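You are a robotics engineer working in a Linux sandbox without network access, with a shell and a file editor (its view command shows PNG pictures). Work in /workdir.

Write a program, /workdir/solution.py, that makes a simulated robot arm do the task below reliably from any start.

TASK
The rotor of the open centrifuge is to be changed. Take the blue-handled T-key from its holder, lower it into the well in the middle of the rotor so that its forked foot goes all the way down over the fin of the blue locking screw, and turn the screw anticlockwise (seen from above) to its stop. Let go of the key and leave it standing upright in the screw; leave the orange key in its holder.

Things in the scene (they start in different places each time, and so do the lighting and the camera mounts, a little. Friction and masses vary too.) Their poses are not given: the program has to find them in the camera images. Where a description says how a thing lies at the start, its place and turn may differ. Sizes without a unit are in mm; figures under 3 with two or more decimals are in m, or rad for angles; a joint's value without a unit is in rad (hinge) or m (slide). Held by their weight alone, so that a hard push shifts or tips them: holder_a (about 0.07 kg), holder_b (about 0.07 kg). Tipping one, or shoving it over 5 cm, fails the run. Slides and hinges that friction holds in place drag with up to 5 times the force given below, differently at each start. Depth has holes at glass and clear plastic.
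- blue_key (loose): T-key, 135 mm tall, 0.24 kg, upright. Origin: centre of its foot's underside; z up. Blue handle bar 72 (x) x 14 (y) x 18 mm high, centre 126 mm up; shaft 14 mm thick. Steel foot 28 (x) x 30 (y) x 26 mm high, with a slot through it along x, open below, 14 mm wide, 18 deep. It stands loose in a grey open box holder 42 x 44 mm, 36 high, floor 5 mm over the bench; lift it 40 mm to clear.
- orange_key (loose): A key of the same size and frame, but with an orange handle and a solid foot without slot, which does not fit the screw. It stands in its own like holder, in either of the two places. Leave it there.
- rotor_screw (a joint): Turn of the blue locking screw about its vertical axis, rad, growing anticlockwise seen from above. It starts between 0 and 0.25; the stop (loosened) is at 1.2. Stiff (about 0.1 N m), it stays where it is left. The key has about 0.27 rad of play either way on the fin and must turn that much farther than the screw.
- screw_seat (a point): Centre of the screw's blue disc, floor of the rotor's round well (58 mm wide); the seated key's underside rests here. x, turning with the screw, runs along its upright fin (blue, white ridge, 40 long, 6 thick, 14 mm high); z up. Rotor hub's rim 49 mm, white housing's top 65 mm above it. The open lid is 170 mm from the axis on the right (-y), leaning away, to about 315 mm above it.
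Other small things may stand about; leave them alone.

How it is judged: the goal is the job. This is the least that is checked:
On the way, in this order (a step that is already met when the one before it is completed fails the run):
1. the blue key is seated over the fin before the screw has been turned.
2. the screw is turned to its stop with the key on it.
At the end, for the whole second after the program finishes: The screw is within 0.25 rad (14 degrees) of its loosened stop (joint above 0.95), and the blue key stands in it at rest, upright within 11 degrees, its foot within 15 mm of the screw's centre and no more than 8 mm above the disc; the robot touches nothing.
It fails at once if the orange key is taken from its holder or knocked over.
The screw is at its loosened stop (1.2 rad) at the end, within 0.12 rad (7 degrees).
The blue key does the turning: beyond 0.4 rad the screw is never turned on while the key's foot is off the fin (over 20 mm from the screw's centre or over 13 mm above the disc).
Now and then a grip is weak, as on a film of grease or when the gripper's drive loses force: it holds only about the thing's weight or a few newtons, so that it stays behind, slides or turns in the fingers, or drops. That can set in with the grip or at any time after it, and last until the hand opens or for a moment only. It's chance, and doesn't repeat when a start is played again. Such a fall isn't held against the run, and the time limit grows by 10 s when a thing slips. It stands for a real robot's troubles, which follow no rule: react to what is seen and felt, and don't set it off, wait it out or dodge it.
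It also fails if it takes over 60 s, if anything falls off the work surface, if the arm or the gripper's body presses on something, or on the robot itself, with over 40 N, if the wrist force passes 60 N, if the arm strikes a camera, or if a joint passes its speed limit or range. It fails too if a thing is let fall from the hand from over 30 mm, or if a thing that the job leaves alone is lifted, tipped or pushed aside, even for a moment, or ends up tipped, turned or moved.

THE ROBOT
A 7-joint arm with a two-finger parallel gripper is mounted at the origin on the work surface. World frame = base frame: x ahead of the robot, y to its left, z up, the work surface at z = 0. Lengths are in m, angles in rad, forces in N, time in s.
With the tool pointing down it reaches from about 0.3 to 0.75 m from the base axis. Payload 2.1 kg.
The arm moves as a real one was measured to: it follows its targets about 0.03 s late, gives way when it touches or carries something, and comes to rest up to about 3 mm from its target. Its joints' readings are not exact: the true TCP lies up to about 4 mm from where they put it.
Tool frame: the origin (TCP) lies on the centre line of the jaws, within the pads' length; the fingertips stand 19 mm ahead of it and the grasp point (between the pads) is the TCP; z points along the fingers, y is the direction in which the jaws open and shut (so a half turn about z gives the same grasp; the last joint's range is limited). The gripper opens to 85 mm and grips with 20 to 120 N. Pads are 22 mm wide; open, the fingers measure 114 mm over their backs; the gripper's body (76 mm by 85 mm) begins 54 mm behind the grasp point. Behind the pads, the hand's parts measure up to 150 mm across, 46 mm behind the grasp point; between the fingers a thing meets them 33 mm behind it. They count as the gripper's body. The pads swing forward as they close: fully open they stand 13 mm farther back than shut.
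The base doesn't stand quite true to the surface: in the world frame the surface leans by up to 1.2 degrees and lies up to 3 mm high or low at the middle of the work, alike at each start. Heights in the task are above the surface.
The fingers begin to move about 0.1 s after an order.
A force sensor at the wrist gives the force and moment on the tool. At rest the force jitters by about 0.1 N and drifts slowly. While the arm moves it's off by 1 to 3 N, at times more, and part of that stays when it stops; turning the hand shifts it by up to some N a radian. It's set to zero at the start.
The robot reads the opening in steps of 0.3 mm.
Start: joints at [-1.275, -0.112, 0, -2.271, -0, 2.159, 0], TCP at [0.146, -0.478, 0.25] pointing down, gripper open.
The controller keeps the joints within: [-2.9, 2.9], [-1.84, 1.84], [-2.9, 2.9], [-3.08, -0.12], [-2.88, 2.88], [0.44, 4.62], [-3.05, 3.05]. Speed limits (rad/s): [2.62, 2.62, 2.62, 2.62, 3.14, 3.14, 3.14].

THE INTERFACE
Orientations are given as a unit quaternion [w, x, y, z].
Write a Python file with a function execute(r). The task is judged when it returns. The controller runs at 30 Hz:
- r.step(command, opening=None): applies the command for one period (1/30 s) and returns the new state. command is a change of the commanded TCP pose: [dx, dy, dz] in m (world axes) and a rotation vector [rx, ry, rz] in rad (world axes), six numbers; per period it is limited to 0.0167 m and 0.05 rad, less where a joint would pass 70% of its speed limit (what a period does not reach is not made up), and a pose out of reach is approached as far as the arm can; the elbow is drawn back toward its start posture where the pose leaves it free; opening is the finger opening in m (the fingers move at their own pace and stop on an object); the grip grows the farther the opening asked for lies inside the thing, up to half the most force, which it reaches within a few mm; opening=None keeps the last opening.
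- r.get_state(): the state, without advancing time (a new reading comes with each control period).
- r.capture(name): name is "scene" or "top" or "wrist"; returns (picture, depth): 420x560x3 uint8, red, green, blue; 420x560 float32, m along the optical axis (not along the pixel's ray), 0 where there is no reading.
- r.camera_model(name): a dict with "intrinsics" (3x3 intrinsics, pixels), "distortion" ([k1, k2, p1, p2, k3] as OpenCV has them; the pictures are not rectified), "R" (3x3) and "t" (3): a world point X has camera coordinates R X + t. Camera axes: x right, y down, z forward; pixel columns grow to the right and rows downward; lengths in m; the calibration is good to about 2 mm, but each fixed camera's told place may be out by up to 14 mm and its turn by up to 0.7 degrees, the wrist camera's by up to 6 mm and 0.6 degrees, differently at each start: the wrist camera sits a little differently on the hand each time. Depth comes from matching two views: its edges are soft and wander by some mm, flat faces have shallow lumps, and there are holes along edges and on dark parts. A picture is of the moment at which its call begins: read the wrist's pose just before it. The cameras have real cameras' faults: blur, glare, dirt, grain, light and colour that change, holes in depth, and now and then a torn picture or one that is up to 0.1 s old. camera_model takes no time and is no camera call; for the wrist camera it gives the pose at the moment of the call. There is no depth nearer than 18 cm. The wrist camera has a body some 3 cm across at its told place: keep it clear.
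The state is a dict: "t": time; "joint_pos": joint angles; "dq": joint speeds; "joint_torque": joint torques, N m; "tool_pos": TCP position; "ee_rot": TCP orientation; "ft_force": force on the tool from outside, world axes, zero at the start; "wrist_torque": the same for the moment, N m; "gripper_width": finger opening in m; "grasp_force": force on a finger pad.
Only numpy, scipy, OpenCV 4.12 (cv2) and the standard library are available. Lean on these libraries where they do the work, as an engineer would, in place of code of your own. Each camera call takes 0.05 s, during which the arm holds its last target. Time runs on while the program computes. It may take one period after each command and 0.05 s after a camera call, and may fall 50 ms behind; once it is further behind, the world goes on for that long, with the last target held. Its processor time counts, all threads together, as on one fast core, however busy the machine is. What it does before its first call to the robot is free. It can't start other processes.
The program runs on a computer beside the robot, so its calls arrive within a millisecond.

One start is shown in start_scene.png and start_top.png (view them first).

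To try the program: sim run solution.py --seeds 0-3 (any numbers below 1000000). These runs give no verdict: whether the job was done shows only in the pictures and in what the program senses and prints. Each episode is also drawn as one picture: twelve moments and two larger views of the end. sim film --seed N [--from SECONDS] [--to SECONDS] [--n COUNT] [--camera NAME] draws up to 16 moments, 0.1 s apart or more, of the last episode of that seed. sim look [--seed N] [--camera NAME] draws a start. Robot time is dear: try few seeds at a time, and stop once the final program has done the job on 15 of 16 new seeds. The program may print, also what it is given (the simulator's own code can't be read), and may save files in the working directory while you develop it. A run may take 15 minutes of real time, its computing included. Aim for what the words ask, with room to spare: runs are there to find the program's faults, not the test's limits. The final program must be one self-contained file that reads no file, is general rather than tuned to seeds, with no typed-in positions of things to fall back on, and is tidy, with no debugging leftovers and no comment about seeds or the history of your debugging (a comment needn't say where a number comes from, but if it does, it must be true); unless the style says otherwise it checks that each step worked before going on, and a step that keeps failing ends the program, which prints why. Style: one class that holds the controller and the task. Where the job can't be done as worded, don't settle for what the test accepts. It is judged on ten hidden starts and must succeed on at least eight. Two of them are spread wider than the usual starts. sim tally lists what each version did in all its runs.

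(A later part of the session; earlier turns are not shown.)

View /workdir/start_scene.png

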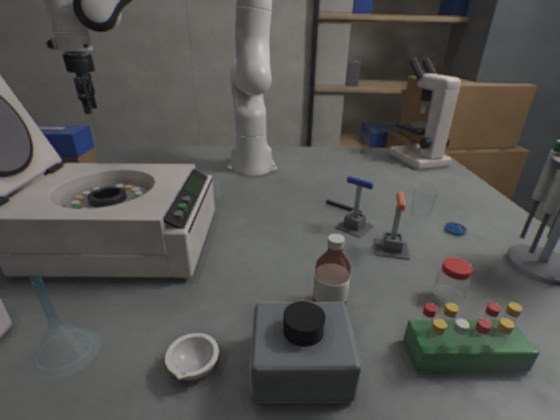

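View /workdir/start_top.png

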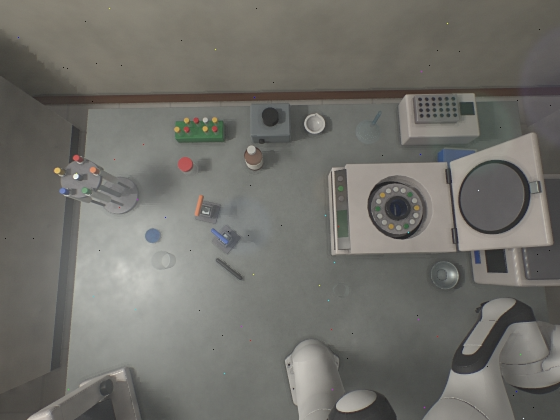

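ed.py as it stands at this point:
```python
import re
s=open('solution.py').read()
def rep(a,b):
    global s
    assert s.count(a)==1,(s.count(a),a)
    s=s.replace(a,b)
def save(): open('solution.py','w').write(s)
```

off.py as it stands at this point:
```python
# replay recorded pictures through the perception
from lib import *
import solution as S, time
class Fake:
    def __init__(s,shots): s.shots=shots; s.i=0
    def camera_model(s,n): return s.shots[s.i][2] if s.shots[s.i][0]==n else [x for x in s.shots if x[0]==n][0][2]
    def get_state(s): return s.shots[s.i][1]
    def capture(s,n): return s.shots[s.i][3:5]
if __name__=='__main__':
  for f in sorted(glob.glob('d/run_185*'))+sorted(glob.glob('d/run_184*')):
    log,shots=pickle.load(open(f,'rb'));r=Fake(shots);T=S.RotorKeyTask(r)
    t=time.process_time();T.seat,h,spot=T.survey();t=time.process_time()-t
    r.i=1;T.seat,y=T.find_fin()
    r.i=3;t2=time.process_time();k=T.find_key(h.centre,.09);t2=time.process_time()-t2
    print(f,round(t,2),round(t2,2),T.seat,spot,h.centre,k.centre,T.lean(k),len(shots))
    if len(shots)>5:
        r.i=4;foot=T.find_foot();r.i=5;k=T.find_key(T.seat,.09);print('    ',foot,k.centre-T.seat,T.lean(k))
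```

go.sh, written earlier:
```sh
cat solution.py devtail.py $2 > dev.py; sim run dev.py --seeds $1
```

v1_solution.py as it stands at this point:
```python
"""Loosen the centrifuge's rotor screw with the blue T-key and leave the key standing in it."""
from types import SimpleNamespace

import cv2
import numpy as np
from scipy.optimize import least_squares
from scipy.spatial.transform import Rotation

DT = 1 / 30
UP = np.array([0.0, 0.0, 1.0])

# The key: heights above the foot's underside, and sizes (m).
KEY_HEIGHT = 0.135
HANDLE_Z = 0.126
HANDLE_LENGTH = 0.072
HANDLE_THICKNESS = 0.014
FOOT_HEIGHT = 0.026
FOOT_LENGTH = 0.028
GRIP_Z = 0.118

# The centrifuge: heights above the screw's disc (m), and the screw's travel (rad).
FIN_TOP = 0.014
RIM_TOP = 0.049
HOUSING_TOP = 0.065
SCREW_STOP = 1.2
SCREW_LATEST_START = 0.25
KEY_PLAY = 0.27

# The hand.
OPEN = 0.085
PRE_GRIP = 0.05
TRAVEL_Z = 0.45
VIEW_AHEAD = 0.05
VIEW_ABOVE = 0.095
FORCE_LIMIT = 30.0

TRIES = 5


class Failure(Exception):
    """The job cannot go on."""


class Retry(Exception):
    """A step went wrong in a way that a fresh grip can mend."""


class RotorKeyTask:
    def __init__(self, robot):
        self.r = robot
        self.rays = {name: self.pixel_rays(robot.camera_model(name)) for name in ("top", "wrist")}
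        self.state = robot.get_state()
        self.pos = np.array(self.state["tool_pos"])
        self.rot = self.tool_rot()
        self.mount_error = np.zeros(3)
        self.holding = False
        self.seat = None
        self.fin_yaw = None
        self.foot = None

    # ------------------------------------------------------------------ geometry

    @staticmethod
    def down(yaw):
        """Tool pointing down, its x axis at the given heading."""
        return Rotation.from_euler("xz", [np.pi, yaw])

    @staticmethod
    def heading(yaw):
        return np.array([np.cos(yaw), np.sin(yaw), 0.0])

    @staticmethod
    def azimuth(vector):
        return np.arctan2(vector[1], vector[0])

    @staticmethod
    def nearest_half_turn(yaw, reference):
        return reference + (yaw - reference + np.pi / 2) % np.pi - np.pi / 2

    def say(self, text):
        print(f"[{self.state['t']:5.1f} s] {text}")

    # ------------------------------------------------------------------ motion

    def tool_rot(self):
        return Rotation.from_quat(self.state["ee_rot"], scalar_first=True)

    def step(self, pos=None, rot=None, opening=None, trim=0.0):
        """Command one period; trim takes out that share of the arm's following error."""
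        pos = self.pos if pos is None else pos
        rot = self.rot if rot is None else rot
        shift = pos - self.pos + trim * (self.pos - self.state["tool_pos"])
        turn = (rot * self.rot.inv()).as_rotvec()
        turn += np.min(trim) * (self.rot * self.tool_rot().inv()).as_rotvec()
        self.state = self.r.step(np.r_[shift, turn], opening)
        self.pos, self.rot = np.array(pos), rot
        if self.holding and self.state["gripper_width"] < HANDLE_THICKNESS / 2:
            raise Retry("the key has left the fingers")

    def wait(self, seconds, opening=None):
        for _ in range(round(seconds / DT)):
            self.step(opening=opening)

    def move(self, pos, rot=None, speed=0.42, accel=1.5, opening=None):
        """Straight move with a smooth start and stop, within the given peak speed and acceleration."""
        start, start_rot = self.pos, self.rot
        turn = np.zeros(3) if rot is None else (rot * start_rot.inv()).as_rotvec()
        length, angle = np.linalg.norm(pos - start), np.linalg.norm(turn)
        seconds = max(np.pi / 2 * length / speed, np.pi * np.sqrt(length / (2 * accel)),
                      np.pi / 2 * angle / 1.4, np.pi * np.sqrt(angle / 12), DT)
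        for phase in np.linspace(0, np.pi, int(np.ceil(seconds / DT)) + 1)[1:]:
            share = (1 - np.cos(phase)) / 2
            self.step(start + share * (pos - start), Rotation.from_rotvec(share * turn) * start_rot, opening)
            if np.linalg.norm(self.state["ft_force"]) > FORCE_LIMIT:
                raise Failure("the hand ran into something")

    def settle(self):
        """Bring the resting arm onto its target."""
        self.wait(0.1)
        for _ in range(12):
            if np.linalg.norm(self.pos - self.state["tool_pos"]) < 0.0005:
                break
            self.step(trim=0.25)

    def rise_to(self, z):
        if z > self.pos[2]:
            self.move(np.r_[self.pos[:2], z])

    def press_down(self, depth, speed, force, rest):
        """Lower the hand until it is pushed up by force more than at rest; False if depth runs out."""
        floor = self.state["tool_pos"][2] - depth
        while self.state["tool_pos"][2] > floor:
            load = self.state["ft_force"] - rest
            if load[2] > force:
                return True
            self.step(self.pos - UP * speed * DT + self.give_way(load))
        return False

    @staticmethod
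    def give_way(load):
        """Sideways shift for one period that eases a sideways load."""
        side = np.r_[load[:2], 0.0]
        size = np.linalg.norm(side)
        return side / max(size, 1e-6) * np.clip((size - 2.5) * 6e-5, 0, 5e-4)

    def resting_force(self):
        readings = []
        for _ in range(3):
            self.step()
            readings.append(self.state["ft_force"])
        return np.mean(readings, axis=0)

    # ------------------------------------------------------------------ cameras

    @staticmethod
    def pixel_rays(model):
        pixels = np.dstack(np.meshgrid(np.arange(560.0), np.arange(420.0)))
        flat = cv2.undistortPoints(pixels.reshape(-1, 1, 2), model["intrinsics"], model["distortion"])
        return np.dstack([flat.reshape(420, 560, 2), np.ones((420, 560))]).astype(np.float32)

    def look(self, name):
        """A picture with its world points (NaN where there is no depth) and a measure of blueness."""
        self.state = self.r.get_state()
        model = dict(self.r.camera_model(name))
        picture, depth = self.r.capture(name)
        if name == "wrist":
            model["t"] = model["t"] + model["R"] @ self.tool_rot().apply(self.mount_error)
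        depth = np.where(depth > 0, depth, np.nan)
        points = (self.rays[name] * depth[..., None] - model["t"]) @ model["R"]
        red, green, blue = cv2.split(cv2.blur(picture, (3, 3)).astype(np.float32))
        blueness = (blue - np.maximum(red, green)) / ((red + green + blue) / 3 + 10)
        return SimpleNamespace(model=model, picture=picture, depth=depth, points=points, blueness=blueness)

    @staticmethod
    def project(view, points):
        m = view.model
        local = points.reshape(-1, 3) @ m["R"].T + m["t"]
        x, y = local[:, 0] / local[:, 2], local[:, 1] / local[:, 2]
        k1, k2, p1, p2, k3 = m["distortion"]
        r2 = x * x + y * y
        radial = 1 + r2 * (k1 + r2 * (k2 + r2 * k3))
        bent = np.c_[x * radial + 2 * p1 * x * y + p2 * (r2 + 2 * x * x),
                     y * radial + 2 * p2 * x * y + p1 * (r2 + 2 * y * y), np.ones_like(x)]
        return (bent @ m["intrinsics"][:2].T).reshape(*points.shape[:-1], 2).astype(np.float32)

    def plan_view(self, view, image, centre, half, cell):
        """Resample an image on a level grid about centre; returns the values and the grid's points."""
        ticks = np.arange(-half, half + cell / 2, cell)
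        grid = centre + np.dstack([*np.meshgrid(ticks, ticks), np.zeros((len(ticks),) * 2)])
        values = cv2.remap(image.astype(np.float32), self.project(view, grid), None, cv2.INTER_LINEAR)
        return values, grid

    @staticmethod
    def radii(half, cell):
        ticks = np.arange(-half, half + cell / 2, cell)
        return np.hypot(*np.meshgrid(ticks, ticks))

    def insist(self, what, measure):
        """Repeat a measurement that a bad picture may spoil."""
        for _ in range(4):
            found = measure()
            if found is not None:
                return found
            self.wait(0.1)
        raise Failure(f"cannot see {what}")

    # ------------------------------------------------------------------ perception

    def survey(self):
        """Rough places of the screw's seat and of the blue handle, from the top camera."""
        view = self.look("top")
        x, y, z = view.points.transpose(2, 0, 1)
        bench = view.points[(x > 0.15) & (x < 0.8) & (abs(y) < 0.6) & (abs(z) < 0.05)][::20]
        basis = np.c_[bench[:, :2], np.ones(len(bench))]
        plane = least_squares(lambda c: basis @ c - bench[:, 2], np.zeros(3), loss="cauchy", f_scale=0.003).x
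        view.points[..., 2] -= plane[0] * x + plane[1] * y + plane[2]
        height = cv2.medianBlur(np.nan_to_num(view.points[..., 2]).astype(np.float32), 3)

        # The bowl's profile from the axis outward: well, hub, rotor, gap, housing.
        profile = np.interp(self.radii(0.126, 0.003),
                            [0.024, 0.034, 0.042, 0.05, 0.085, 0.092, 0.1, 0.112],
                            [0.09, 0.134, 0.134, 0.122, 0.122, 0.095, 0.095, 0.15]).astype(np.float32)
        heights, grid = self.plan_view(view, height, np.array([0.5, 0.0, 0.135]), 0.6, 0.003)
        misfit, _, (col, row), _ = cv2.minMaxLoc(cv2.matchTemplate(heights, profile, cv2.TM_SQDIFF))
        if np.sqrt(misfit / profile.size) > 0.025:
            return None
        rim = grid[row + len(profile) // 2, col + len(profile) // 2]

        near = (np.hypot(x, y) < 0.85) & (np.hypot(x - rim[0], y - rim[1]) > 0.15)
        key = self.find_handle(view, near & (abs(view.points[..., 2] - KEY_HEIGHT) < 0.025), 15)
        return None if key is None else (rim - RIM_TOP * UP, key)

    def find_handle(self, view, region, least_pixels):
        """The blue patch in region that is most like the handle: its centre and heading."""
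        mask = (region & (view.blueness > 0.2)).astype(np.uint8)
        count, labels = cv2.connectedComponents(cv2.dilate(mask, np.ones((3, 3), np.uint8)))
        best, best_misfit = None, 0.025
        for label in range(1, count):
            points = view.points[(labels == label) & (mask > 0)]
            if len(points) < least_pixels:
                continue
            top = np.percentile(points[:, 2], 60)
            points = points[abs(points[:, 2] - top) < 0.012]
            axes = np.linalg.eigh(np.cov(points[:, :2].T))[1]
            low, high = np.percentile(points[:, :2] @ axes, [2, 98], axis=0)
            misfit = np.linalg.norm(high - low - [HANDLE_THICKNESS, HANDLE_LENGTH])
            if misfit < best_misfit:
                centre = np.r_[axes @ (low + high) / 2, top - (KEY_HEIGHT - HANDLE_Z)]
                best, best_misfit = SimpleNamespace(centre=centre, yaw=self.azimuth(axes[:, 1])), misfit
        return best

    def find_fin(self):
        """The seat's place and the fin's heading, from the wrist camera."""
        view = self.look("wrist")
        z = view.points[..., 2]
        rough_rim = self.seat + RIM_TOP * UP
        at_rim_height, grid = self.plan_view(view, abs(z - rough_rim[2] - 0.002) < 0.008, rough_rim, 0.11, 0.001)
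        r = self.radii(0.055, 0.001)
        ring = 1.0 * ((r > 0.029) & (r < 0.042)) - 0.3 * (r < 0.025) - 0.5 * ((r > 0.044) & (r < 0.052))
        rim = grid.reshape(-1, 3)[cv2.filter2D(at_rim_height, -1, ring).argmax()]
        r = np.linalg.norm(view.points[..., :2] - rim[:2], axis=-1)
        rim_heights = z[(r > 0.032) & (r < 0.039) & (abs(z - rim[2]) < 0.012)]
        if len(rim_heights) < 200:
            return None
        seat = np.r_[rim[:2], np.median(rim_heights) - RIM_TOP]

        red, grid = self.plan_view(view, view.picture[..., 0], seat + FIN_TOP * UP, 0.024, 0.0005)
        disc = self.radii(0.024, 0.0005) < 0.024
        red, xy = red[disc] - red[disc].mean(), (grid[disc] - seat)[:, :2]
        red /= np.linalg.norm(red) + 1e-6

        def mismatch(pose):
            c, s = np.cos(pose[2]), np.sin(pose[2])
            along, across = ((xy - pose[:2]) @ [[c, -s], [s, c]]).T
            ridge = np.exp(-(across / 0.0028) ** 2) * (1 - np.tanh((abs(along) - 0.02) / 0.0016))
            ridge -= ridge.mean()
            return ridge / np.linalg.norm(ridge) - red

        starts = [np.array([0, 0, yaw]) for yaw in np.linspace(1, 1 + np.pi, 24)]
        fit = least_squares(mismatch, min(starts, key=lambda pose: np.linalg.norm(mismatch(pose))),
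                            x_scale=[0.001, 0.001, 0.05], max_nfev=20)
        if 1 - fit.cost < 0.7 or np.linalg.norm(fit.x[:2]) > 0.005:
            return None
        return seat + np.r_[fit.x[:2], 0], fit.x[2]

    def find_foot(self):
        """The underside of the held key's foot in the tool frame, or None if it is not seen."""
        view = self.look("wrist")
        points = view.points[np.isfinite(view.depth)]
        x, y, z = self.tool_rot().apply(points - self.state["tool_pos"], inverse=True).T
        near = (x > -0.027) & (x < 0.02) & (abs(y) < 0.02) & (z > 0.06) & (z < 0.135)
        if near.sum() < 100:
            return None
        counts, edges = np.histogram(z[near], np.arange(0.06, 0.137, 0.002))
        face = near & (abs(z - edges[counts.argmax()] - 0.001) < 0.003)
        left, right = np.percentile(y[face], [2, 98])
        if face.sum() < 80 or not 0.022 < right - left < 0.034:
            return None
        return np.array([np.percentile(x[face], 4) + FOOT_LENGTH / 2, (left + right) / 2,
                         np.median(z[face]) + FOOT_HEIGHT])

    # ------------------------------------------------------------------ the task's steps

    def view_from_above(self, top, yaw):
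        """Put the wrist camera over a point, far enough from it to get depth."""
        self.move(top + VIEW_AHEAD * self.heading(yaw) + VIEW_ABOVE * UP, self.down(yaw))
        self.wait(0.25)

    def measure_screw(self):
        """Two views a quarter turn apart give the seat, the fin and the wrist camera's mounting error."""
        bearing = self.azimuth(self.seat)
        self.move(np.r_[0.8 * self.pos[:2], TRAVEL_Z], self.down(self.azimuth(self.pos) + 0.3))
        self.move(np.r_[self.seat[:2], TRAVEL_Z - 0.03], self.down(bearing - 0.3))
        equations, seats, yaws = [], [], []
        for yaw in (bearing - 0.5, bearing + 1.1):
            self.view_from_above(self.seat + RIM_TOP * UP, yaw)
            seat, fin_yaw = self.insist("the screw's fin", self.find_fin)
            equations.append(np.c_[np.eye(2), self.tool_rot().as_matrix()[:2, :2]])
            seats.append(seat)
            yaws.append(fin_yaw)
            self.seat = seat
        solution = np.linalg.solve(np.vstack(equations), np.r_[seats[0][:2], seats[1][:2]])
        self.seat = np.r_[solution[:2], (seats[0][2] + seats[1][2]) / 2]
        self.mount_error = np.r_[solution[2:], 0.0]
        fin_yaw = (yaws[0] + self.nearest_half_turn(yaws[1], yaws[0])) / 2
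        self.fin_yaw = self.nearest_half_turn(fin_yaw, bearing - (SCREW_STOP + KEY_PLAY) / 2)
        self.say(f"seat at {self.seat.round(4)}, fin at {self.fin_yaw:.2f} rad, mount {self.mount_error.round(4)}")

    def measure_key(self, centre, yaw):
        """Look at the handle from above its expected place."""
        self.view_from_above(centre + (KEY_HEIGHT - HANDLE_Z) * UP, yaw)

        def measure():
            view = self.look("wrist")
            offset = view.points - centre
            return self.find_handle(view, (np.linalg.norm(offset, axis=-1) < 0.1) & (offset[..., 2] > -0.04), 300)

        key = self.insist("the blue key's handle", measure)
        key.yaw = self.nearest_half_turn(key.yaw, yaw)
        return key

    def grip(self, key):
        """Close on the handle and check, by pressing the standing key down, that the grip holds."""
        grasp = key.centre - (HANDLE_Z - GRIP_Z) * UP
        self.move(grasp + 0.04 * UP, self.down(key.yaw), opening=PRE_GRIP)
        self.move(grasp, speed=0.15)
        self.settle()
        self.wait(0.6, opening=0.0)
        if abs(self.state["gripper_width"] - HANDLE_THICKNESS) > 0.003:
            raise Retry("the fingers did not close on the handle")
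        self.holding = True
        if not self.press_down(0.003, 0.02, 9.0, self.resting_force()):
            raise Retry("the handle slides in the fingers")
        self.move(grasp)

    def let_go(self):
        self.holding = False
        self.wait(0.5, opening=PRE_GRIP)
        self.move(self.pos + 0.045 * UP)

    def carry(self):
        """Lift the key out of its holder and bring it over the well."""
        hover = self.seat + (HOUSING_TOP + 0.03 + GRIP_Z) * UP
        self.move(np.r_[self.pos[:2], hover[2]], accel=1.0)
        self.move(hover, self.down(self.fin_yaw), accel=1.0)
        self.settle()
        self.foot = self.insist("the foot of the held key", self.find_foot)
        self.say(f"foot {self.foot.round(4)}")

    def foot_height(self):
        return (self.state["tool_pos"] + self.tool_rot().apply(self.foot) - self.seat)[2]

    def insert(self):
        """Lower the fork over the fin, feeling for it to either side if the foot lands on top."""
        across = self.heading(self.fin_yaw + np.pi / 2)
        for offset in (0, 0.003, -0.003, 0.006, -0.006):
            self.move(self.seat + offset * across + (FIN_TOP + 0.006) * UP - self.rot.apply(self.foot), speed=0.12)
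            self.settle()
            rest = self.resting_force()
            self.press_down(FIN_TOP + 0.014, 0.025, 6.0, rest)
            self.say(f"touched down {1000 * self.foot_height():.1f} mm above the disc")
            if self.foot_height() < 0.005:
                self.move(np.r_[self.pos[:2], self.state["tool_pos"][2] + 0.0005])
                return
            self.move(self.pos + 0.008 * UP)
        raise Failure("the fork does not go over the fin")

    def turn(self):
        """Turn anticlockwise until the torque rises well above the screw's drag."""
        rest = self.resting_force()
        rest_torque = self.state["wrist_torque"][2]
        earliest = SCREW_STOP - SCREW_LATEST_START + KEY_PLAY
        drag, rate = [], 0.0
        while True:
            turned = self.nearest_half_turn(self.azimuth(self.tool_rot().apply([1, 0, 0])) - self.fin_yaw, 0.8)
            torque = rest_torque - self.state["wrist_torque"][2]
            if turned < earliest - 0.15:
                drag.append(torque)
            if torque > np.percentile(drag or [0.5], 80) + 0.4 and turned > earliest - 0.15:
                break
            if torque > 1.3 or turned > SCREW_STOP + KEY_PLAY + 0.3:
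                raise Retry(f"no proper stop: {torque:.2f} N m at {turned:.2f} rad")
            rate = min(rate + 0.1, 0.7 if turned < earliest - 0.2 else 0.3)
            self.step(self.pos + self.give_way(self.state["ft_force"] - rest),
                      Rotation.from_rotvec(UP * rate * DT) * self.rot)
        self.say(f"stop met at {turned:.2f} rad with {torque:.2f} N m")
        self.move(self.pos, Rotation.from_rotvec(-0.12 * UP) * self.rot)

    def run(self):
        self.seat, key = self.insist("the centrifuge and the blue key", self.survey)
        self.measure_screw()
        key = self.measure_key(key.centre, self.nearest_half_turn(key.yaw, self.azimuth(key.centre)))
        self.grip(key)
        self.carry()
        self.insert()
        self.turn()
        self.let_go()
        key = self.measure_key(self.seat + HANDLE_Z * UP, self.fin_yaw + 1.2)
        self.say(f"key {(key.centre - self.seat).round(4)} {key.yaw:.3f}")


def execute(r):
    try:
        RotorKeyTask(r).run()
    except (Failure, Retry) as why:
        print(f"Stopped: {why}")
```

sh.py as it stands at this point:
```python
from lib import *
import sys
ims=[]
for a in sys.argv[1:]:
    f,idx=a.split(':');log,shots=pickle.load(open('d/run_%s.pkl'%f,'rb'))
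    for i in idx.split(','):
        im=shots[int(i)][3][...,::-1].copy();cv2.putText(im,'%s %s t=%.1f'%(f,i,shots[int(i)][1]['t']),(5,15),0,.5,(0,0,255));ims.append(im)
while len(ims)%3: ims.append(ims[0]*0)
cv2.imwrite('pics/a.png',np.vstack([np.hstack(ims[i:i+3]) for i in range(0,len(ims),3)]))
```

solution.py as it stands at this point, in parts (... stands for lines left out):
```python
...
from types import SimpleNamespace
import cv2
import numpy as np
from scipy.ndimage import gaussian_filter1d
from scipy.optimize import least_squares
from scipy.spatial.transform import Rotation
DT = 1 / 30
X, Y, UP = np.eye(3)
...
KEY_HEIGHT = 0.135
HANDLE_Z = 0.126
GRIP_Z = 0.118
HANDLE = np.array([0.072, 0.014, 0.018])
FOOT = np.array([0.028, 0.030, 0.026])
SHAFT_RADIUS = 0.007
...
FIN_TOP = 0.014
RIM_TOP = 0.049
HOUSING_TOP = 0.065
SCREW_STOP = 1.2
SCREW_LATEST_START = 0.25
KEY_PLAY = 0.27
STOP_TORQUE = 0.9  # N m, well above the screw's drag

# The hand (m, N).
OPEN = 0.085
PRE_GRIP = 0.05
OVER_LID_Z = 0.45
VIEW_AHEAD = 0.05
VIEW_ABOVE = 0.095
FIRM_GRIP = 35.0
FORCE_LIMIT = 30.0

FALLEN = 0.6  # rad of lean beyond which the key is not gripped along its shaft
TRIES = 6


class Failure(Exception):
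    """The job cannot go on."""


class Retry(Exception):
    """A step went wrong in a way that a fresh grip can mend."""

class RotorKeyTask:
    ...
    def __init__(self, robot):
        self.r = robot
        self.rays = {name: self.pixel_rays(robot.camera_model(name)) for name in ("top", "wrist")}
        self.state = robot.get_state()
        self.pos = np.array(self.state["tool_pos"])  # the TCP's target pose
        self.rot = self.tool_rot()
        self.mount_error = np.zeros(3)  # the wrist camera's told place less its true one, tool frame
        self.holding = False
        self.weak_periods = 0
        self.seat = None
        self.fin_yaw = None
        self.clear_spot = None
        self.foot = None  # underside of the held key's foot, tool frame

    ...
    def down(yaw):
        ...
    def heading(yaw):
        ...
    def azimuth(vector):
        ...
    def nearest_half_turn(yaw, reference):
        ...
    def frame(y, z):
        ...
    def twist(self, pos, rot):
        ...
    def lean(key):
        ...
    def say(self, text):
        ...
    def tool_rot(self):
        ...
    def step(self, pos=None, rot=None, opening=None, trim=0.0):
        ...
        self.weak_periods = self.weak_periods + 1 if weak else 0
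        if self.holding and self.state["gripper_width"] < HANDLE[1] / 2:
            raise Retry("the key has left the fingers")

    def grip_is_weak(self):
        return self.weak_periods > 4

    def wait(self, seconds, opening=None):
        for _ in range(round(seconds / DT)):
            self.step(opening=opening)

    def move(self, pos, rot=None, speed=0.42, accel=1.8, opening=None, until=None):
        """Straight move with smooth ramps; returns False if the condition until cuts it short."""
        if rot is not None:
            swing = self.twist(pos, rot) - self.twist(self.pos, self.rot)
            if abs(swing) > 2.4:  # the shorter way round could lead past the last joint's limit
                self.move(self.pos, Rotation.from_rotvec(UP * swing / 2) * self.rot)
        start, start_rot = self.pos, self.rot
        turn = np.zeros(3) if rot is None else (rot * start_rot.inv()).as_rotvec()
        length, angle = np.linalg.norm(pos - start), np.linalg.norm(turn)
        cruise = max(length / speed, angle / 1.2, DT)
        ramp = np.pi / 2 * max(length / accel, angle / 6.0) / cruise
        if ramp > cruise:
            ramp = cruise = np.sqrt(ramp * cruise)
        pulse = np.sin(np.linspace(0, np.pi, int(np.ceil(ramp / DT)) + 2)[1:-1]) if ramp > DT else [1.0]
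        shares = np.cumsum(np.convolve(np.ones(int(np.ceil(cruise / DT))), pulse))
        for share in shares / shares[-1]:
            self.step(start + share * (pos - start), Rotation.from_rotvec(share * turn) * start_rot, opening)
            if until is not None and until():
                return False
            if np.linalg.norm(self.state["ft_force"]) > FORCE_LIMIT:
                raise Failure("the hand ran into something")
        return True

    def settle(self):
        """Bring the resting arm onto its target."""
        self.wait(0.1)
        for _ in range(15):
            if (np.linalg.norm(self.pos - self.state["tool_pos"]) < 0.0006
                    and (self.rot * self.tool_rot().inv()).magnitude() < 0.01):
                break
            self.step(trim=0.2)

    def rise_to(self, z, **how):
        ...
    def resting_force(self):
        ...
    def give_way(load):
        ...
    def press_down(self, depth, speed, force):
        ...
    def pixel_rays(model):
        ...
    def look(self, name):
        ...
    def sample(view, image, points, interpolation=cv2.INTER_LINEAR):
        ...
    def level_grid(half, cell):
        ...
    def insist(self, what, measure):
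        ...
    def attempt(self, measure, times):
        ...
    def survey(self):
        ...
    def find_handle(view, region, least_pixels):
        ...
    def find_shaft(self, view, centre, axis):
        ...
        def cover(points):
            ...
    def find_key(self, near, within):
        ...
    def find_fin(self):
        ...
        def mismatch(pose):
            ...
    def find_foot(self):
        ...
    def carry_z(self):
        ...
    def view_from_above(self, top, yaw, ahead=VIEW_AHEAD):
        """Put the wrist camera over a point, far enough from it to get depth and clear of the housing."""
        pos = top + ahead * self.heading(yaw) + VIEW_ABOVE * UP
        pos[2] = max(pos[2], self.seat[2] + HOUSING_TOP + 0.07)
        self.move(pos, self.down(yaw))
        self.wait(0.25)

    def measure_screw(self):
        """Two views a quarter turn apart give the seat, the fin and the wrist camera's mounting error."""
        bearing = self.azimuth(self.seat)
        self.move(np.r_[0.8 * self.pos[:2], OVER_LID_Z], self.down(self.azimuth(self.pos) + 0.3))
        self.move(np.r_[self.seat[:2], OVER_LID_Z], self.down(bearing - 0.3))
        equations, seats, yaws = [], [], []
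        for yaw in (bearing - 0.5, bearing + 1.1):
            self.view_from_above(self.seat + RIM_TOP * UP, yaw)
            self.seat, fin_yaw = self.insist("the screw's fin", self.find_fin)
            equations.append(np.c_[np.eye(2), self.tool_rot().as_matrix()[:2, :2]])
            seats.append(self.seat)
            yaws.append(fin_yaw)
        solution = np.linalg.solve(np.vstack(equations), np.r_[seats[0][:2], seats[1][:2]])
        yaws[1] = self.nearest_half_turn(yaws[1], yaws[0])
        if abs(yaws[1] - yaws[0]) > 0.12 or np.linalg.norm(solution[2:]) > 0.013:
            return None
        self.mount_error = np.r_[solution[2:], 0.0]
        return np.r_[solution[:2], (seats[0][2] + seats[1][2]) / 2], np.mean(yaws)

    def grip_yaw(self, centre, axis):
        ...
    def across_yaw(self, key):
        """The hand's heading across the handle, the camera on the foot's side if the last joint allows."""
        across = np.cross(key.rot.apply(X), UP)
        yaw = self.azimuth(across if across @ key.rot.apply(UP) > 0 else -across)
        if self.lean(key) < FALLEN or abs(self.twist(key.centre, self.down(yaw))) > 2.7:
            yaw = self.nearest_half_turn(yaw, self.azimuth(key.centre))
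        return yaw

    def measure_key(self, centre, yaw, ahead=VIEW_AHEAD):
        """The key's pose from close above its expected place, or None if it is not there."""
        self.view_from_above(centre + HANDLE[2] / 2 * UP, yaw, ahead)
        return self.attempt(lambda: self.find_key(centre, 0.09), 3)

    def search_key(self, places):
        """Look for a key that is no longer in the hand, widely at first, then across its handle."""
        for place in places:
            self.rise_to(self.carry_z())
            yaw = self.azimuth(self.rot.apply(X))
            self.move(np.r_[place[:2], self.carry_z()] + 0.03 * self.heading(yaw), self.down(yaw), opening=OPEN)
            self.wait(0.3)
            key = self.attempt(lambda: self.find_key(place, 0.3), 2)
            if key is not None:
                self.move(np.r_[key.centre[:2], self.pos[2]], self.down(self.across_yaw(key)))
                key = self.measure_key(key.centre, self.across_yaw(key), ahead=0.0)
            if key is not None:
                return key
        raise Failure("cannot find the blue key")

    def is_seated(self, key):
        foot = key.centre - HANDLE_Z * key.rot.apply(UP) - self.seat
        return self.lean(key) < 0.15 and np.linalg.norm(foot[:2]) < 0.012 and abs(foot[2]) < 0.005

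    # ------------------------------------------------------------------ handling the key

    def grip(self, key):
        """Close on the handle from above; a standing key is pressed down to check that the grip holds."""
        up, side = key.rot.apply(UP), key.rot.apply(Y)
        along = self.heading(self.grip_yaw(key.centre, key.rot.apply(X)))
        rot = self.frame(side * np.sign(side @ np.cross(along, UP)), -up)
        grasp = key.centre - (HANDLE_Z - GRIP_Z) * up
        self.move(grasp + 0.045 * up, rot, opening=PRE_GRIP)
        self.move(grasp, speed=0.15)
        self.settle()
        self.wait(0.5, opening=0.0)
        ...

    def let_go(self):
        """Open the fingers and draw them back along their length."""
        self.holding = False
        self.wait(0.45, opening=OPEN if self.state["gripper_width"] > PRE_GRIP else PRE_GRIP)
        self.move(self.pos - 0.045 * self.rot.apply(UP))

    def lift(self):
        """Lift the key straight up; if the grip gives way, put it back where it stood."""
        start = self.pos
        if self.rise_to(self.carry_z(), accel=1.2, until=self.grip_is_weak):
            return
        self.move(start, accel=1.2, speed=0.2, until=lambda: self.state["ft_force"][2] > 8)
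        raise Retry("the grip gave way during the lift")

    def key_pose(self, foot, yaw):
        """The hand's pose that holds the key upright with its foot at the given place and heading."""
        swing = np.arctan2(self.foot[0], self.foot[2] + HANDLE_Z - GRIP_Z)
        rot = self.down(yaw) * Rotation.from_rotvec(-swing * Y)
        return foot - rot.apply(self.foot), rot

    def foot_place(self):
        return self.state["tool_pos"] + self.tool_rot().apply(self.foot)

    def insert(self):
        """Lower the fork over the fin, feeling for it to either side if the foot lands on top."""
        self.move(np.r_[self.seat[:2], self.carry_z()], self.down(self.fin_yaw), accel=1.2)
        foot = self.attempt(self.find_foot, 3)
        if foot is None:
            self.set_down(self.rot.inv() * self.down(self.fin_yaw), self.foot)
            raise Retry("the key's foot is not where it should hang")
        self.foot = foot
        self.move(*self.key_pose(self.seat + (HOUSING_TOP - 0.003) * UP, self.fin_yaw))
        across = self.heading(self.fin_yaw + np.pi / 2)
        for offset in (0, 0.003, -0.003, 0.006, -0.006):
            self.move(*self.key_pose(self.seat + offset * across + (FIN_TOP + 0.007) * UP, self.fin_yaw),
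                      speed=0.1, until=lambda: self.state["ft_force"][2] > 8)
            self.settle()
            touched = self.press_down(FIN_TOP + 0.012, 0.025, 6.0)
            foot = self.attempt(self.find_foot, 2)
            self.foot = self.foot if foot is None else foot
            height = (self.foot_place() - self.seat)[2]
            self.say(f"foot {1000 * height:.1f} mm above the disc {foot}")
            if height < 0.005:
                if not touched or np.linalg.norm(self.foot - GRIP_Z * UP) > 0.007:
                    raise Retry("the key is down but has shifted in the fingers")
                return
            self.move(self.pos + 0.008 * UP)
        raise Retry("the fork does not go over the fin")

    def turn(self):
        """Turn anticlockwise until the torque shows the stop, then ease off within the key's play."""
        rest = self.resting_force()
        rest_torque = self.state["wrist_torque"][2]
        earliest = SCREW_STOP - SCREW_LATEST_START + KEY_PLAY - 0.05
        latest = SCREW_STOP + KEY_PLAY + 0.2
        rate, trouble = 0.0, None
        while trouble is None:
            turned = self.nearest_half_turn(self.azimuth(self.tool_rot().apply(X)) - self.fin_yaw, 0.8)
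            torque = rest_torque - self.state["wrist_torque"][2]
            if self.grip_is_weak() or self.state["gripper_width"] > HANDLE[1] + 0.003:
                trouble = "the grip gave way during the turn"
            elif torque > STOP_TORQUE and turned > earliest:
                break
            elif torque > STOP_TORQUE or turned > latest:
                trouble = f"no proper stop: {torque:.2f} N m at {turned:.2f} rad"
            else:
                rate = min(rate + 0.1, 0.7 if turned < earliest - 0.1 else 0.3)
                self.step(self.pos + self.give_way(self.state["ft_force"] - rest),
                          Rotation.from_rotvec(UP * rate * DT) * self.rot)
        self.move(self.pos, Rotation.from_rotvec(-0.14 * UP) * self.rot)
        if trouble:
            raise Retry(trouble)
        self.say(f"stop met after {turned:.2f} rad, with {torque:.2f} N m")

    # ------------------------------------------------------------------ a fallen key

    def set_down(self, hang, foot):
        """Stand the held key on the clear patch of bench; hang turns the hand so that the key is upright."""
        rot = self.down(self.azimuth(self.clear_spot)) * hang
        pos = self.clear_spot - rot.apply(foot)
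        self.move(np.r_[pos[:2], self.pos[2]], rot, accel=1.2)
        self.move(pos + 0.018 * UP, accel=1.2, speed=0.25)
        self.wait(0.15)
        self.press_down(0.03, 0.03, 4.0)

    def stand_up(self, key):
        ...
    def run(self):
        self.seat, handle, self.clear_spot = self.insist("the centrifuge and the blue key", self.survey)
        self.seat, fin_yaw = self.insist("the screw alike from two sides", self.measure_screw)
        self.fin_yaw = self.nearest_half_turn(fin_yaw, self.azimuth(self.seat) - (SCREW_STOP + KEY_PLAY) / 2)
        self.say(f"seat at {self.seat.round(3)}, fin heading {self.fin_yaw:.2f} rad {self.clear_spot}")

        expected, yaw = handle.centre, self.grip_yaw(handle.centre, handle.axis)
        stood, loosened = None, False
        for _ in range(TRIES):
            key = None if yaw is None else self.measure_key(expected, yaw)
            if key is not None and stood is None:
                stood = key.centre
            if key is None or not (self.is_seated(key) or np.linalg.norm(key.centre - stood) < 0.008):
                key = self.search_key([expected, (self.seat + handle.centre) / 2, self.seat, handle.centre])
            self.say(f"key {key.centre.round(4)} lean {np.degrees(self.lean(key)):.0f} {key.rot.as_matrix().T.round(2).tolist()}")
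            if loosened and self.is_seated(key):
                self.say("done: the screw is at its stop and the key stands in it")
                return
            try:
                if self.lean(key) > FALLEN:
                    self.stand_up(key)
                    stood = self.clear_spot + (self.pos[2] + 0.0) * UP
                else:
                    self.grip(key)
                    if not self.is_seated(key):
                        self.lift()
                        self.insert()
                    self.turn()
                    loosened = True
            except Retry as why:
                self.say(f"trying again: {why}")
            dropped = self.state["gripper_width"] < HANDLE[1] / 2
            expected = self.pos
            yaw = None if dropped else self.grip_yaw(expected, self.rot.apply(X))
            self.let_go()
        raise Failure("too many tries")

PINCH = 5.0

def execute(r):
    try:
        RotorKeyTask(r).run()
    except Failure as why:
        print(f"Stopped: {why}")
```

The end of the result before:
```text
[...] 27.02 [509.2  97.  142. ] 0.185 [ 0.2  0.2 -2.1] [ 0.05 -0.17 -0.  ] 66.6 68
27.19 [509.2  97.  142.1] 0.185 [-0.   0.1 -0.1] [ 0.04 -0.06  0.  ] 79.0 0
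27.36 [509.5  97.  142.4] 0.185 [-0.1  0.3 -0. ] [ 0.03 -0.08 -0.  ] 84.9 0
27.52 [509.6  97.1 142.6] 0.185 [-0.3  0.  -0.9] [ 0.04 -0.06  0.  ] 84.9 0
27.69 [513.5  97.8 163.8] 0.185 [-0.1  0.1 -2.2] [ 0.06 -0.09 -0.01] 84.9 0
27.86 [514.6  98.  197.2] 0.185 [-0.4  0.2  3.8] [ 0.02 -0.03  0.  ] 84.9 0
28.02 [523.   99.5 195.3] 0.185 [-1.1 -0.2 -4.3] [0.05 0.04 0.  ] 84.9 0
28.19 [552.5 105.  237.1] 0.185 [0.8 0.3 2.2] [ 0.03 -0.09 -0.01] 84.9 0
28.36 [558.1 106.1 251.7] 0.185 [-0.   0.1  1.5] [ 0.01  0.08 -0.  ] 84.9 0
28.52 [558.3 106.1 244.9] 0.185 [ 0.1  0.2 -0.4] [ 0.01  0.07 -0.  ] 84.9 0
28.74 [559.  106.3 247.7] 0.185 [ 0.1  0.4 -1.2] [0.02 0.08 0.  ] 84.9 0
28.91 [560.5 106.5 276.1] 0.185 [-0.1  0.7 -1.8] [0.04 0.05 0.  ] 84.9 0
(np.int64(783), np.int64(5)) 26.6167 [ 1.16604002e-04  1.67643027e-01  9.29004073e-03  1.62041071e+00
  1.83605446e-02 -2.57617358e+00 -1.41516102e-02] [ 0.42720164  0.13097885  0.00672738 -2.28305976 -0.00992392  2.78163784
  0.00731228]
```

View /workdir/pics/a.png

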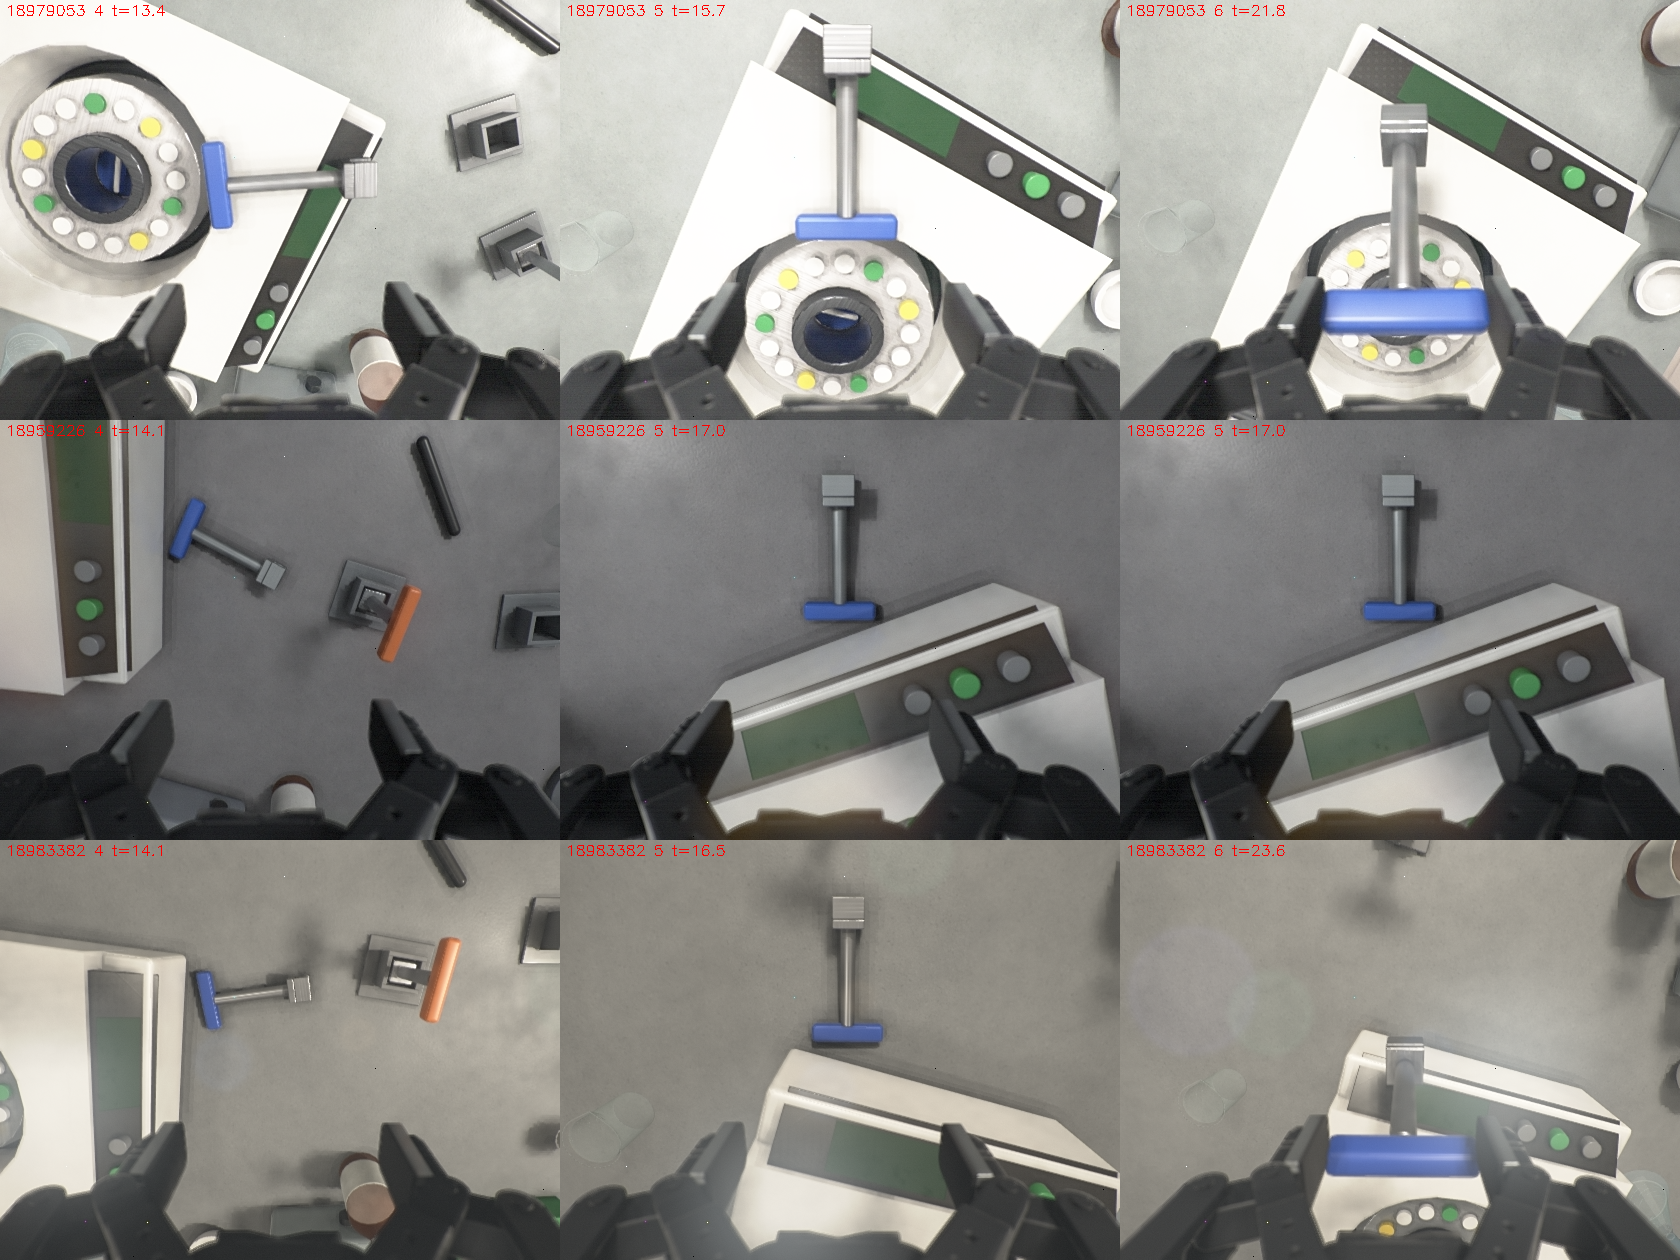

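```bash
cd /workdir; cat > e2.py <<'E'
import ed
from ed import rep,save
def between(a,b,new):
    i=ed.s.index(a);j=ed.s.index(b,i);ed.s=ed.s[:i]+new+ed.s[j:]
between('    def move(self','    def settle','''    def move(self, pos, rot=None, speed=0.42, opening=None, until=None):
        """Straight move with smooth ramps; returns False if the condition until cuts it short."""
        if rot is not None:
            swing = self.twist(pos, rot) - self.twist(self.pos, self.rot)
            if abs(swing) > 2.4:  # the shorter way round could lead past the last joint's limit
                self.move(self.pos, Rotation.from_rotvec(UP * swing / 2) * self.rot)
        start, start_rot = self.pos, self.rot
        turn = np.zeros(3) if rot is None else (rot * start_rot.inv()).as_rotvec()
        length = np.linalg.norm(pos - start)
        ramp = RAMP if length > 0.006 or np.linalg.norm(turn) > 0.05 else RAMP / 4
        cruise = max(length / speed, abs(turn[2]) / 1.2, np.linalg.norm(turn[:2]) / 0.5, ramp / 3)
        pulse = np.sin(np.linspace(0, np.pi, round(ramp / DT) + 1)[1:-1])
        shares = np.cumsum(np.convolve(np.ones(int(np.ceil(cruise / DT))), pulse))
        for share in shares / shares[-1]:
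            self.step(start + share * (pos - start), Rotation.from_rotvec(share * turn) * start_rot, opening)
            if until is not None and until():
                return False
            if np.linalg.norm(self.state["ft_force"]) > FORCE_LIMIT:
                raise Failure("the hand ran into something")
        return True

''')
between('# The hand (m, N).','class Failure','''# The hand (m, N, s).
OPEN = 0.085
PRE_GRIP = 0.05
OVER_LID_Z = 0.45
VIEW_AHEAD = 0.04
VIEW_ABOVE = 0.095
FIRM_GRIP = 35.0
PINCH = 5.0
FORCE_LIMIT = 30.0
RAMP = 0.5  # long enough not to set the arm ringing

# Room that the hand needs, in the tool frame: x from, x to, half width, z of the part's front.
HAND_PARTS = [(-0.024, 0.024, 0.079, -0.025),  # finger links
              (-0.043, 0.043, 0.048, -0.050),  # gripper body
              (-0.098, 0.000, 0.025, -0.100),  # camera
              (-0.060, 0.060, 0.060, -0.140),  # flange
              (-0.120, 0.120, 0.120, -0.220)]  # wrist

FALLEN = 0.6  # rad of lean beyond which the key is not gripped in line with its shaft
TRIES = 8


''')
between('    def measure_key(','    def is_seated','''    def measure_key(self, centre, yaw, ahead=VIEW_AHEAD):
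        """The key's pose from close above its expected place, or None if it is not there."""
        self.view_from_above(centre + HANDLE[2] / 2 * UP, yaw, ahead)
        return self.attempt(lambda: self.find_key(centre, 0.09), 3)

    def search_key(self, places):
        """Look for a lost key from high above each of the places in turn."""
        for place in places:
            self.rise_to(self.carry_z())
            self.move(np.r_[place[:2], self.carry_z()], opening=OPEN)
            self.wait(0.15)
            key = self.attempt(lambda: self.find_key(place, 0.35), 2)
            if key is not None:
                return key
        raise Failure("cannot find the blue key")

    def locate_key(self, expected, yaw, slack, start):
        """The key's pose. It should stand within slack of expected; with yaw None it is known not to."""
        key = None if yaw is None else self.measure_key(expected, yaw)
        if key is None:
            key = self.search_key([expected, (self.seat + start) / 2, self.seat, start])
        elif self.is_seated(key) or (self.lean(key) < 0.01 and np.linalg.norm((key.centre - expected)[:2]) < slack):
            return key
        yaw = self.across_yaw(key)
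        self.move(np.r_[key.centre[:2], self.pos[2]], self.down(yaw), opening=OPEN)
        key = self.measure_key(key.centre, yaw, ahead=0.0)
        if key is None:
            raise Failure("cannot make out how the blue key lies")
        return key

''')
between('    def lift(self','    def key_pose','''    def lift(self):
        """Lift the key straight up; if the grip gives way, put it back where it stood."""
        start = self.pos
        if not self.rise_to(self.carry_z(), speed=0.33, until=self.grip_is_weak):
            self.move(start, speed=0.2, until=self.is_pushed_up)
            raise Retry("the grip gave way during the lift")

''')
rep('''    def wait(self, seconds''','''    def is_pushed_up(self):
        return self.state["ft_force"][2] > 8

    def wait(self, seconds''')
between('    def insert(self','    def turn(self','''    def carry(self):
        """Bring the key over the well and see how it hangs; returns the heading at which it fits the fin."""
        yaw = self.fin_yaw
        if self.screw_moved:
            self.view_from_above(np.r_[self.seat[:2], self.carry_z() - VIEW_ABOVE], yaw, ahead=0.06)
            yaw = self.nearest_half_turn(self.insist("the screw's fin", self.find_fin)[1], yaw + SCREW_STOP / 2)
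        self.move(np.r_[self.seat[:2], self.carry_z()], self.down(yaw))
        foot = self.attempt(self.find_foot, 3)
        if foot is None:
            self.set_down(0.0, self.foot)
            raise Retry("the key's foot was not where it should hang")
        self.foot = foot
        return yaw

    def insert(self, yaw):
        """Lower the fork over the fin, feeling for it to either side if the foot lands on top."""
        self.move(*self.key_pose(self.seat + (RIM_TOP + 0.012) * UP, yaw))
        across = self.heading(yaw + np.pi / 2)
        for offset in (0, 0.003, -0.003, 0.006, -0.006):
            above_fin = self.seat + offset * across + (FIN_TOP + 0.007) * UP
            if self.move(*self.key_pose(above_fin, yaw), speed=0.1, until=self.is_pushed_up):
                self.settle()
            else:
                self.move(self.pos + 0.005 * UP)
            touched = self.press_down(FIN_TOP + 0.012, 0.025, 6.0)
            foot = self.attempt(self.find_foot, 2)
            self.foot = self.foot if foot is None else foot
            height = (self.state["tool_pos"] + self.tool_rot().apply(self.foot) - self.seat)[2]
            self.say(f"the foot is {1000 * height:.1f} mm above the disc")
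            if height < 0.005:
                if not touched or np.linalg.norm(self.foot - GRIP_Z * UP) > 0.007:
                    raise Retry("the key is down but has shifted in the fingers")
                return
            self.move(self.pos + 0.007 * UP)
        self.rise_to(self.carry_z(), speed=0.2)
        self.set_down(0.0, self.foot)
        raise Retry("the fork did not go over the fin")

''')
between('    def foot_place','    def carry(','')
rep("        rate, trouble = 0.0, None\n","        rate, trouble, self.screw_moved = 0.0, None, True\n")
rep("        self.fin_yaw = None\n","        self.fin_yaw = None  # at the start\n        self.screw_moved = False\n")
between('    def set_down(','def execute','''    def set_down(self, swing, base):
        """Lower the held key onto the clear patch; its base hangs swing rad off the tool's axis."""
        rot = self.down(self.azimuth(self.clear_spot)) * Rotation.from_rotvec(-swing * Y)
        pos = self.clear_spot - rot.apply(base)
        self.move(np.r_[pos[:2], self.pos[2]], rot)
        self.move(pos + 0.02 * UP, speed=0.3, until=self.is_pushed_up)
        if not self.press_down(0.035, 0.035, 4.0):
            raise Retry("felt no bench under the key")

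    def has_room(self, key, grasp, rot, opening):
        """Whether the hand can come down to this grasp without meeting anything but the key."""
        points = key.view.points[::2, ::2]
        points = points[np.isfinite(points[..., 2])]
        local = key.rot.apply(points - key.centre, inverse=True)
        own = (abs(local) < HANDLE / 2 + 0.006).all(axis=1)
        own |= (abs(local + HANDLE_Z / 2 * UP) < [0.02, 0.021, HANDLE_Z / 2 + 0.006]).all(axis=1)
        x, y, z = rot.apply(points[~own] - grasp, inverse=True).T
        fingers = (-0.014, 0.014, opening / 2 + 0.018, 0.0)
        return all(((x > x0) & (x < x1) & (abs(y) < half) & (z < front)).sum() < 6
                   for x0, x1, half, front in [fingers, *HAND_PARTS])

    def straddle(self, grasp, rot, opening):
        """Lower the open fingers around part of a lying key, leaving the tips room to swing forward."""
        self.move(np.r_[grasp[:2], self.pos[2]], rot, opening=opening)
        self.move(grasp - 0.028 * rot.apply(UP), speed=0.25)
        self.settle()
        if self.press_down(0.032, 0.035, 4.0):
            self.move(self.pos + 0.005 * UP)

    def pull_clear(self, key):
        """Take a key that lies too near something by its shaft, and lay it on the clear patch."""
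        up = key.rot.apply(UP)
        side = np.cross(up, UP)
        side *= np.sign(side @ self.rot.apply(Y))
        ahead = np.cross(side, up)
        options = [(key.centre - station * up, self.frame(sign * side, -np.sign(ahead[2]) * ahead))
                   for sign in (1, -1) for station in (0.075, 0.05, 0.112, 0.03)]
        for grasp, rot in options:
            if (rot.apply(UP)[2] < -0.75 and abs(self.twist(grasp, rot)) < 2.75
                    and self.has_room(key, grasp, rot, 0.042)):
                break
        else:
            raise Failure("the fallen key lies where the fingers cannot reach it")
        self.straddle(grasp, rot, 0.042)
        self.wait(0.5, opening=0.0)
        self.holding = True
        self.rise_to(self.carry_z() - 0.08, speed=0.3)
        self.set_down(0.0, 0.022 * UP)

    def stand_up(self, key, rot):
        """Pinch the handle's ends lightly, so that the key swings foot down as it rises, and stand it."""
        self.straddle(key.centre, rot, OPEN)
        pivot = rot.apply(key.centre - self.state["tool_pos"], inverse=True) * UP
        opening = HANDLE[0] + 0.002
        self.wait(0.3, opening)
        while self.state["grasp_force"] < PINCH:
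            opening -= 0.0001
            if opening < HANDLE[0] - 0.006:
                raise Retry("the fingers did not meet the handle's ends")
            self.step(opening=opening)
        self.rise_to(max(self.carry_z(), self.pos[2] + HANDLE_Z + 0.02), speed=0.16)
        for _ in range(20):
            opening += 0.00004 * (self.state["grasp_force"] > 1.5 * PINCH)
            self.step(opening=opening)
        self.wait(0.25, opening - 0.001)
        if self.state["grasp_force"] < PINCH:
            raise Retry("the key slipped out of the pinch")
        view = self.look("wrist")
        hand = self.tool_rot()
        hanging = -hand.apply(self.find_shaft(view, self.state["tool_pos"] + hand.apply(pivot), hand.apply(Y)),
                              inverse=True)
        swing = np.arctan2(hanging[0], hanging[2])
        self.say(f"the key hangs {np.degrees(swing):.0f} degrees off the hand's axis")
        self.set_down(np.clip(swing, -0.8, 0.8), pivot + HANDLE_Z * hanging)

    def recover(self, key):
        """One step toward having a fallen key stand again; returns whether it should stand now."""
        axis = key.rot.apply(X)
        rot = self.frame(axis * np.sign(axis @ self.rot.apply(Y)), -UP)
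        if abs(axis[2]) < 0.35 and self.lean(key) < 2.0 and self.has_room(key, key.centre, rot, OPEN):
            self.stand_up(key, rot)
            return True
        self.pull_clear(key)
        return False

    # ------------------------------------------------------------------ the job

    def run(self):
        self.seat, handle, self.clear_spot = self.insist("the centrifuge and the blue key", self.survey)
        self.seat, fin_yaw = self.insist("the screw alike from two sides", self.measure_screw)
        self.fin_yaw = self.nearest_half_turn(fin_yaw, self.azimuth(self.seat) - (SCREW_STOP + KEY_PLAY) / 2)
        self.say(f"seat at {self.seat.round(3)}, fin heading {self.fin_yaw:.2f} rad")

        expected, yaw, slack = handle.centre, self.grip_yaw(handle.centre, handle.axis), 0.09
        loosened = False
        for _ in range(TRIES):
            key = self.locate_key(expected, yaw, slack, handle.centre)
            self.say(f"handle at {key.centre.round(3)}, leaning {np.degrees(self.lean(key)):.0f} degrees")
            if loosened and self.is_seated(key):
                self.say("done: the screw is at its stop and the key stands in it")
                return
            standing = True
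            try:
                if self.lean(key) > FALLEN:
                    standing = self.recover(key)
                else:
                    self.grip(key)
                    if not self.is_seated(key):
                        self.lift()
                        self.insert(self.carry())
                    self.turn()
                    loosened = True
            except Retry as why:
                self.say(f"trying again: {why}")
                standing = self.state["gripper_width"] > HANDLE[1] / 2
            pinched = self.state["gripper_width"] > PRE_GRIP
            expected, slack = self.pos, 0.01
            yaw = self.grip_yaw(expected, self.rot.apply(Y if pinched else X)) if standing else None
            self.let_go()
        raise Failure(f"the job is not done after {TRIES} tries")


''')
rep('''    def measure_screw(self):
        """Two views a quarter turn apart give the seat, the fin and the wrist camera's mounting error."""
        bearing = self.azimuth(self.seat)
        self.move(np.r_[0.8 * self.pos[:2], OVER_LID_Z], self.down(self.azimuth(self.pos) + 0.3))
        self.move(np.r_[self.seat[:2], OVER_LID_Z], self.down(bearing - 0.3))
''','''    def pass_over_lid(self):
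        self.move(np.r_[0.8 * self.pos[:2], OVER_LID_Z], self.down(self.azimuth(self.pos) + 0.3))
        self.move(np.r_[self.seat[:2], OVER_LID_Z], self.down(self.azimuth(self.seat) - 0.3))

    def measure_screw(self):
        """Two views a quarter turn apart give the seat, the fin and the wrist camera's mounting error."""
        bearing = self.azimuth(self.seat)
''')
rep('''        self.seat, fin_yaw = self.insist("the screw alike''','''        self.pass_over_lid()
        self.seat, fin_yaw = self.insist("the screw alike''')
save()
E
python3 e2.py; grep -n accel solution.py; cat > t2.py <<'E'
from off import *
for f in ['18979053','18959226','18983382']:
    log,shots=pickle.load(open('d/run_%s.pkl'%f,'rb'));r=Fake(shots);T=S.RotorKeyTask(r)
    T.seat,h,spot=T.survey();r.i=1;T.seat,y=T.find_fin()
    r.i=5;k=T.find_key(shots[5][1]['tool_pos'],.09);T.rot=T.tool_rot()
    T.stand_up=lambda *a:print('stand up')
    def st(g,rot,o): print('straddle',g,rot.as_matrix()); raise KeyError
    T.straddle=st
    try: T.recover(k)
    except KeyError: pass
P=cloud(*shots[0][2::2]);k=(P[...,2]>.17)&(P[...,1]>.45)&(P[...,0]>.3)&(shots[0][4]>0);print(np.percentile(P[k],[1,99],axis=0))
E
python3 t2.py; sh go.sh 1 d1.py
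```

```text
stand up
straddle [0.4421 0.0901 0.0145] [[-0.1514 -0.9884  0.0132]
 [-0.9846  0.1519  0.0861]
 [-0.0872  0.     -0.9962]]
straddle [0.4738 0.0759 0.0144] [[ 0.0551 -0.9985 -0.0048]
 [-0.9947 -0.0553  0.087 ]
 [-0.0872  0.     -0.9962]]
[[0.5561 0.6381 0.1754]
 [0.6711 0.7609 0.2858]]
seed 1: stopped at 70.00 s: out of time (70.0 s, 0.1 s of it while the program computed)
  peaks (forces smoothed over 0.04 s; joint_speed as a share of its limit): {'wrist_N': 15.02, 'joint_speed': 0.44}
  printed:
    [  5.9 s] seat at [ 0.493 -0.215  0.087], fin heading 0.30 rad
    [  8.4 s] handle at [0.397 0.469 0.13 ], leaning 0 degrees
    DROP 12.7 [0.42303047 0.29344296 0.30559771]
    [ 13.1 s] trying again: the key has left the fingers
    [ 17.6 s] handle at [0.475 0.026 0.008], leaning 96 degrees
    [ 29.9 s] handle at [0.468 0.158 0.007], leaning 96 degrees
    [ 41.2 s] handle at [0.465 0.157 0.007], leaning 95 degrees
    [ 45.2 s] trying again: the key has left the fingers
    [ 49.0 s] handle at [0.465 0.159 0.007], leaning 96 degrees
    [ 60.4 s] handle at [0.466 0.157 0.007], leaning 96 degrees
    d/run_19235820.pkl
seed 1 drawn, picture: /workdir/pics/film_22_1.png
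1 run
```

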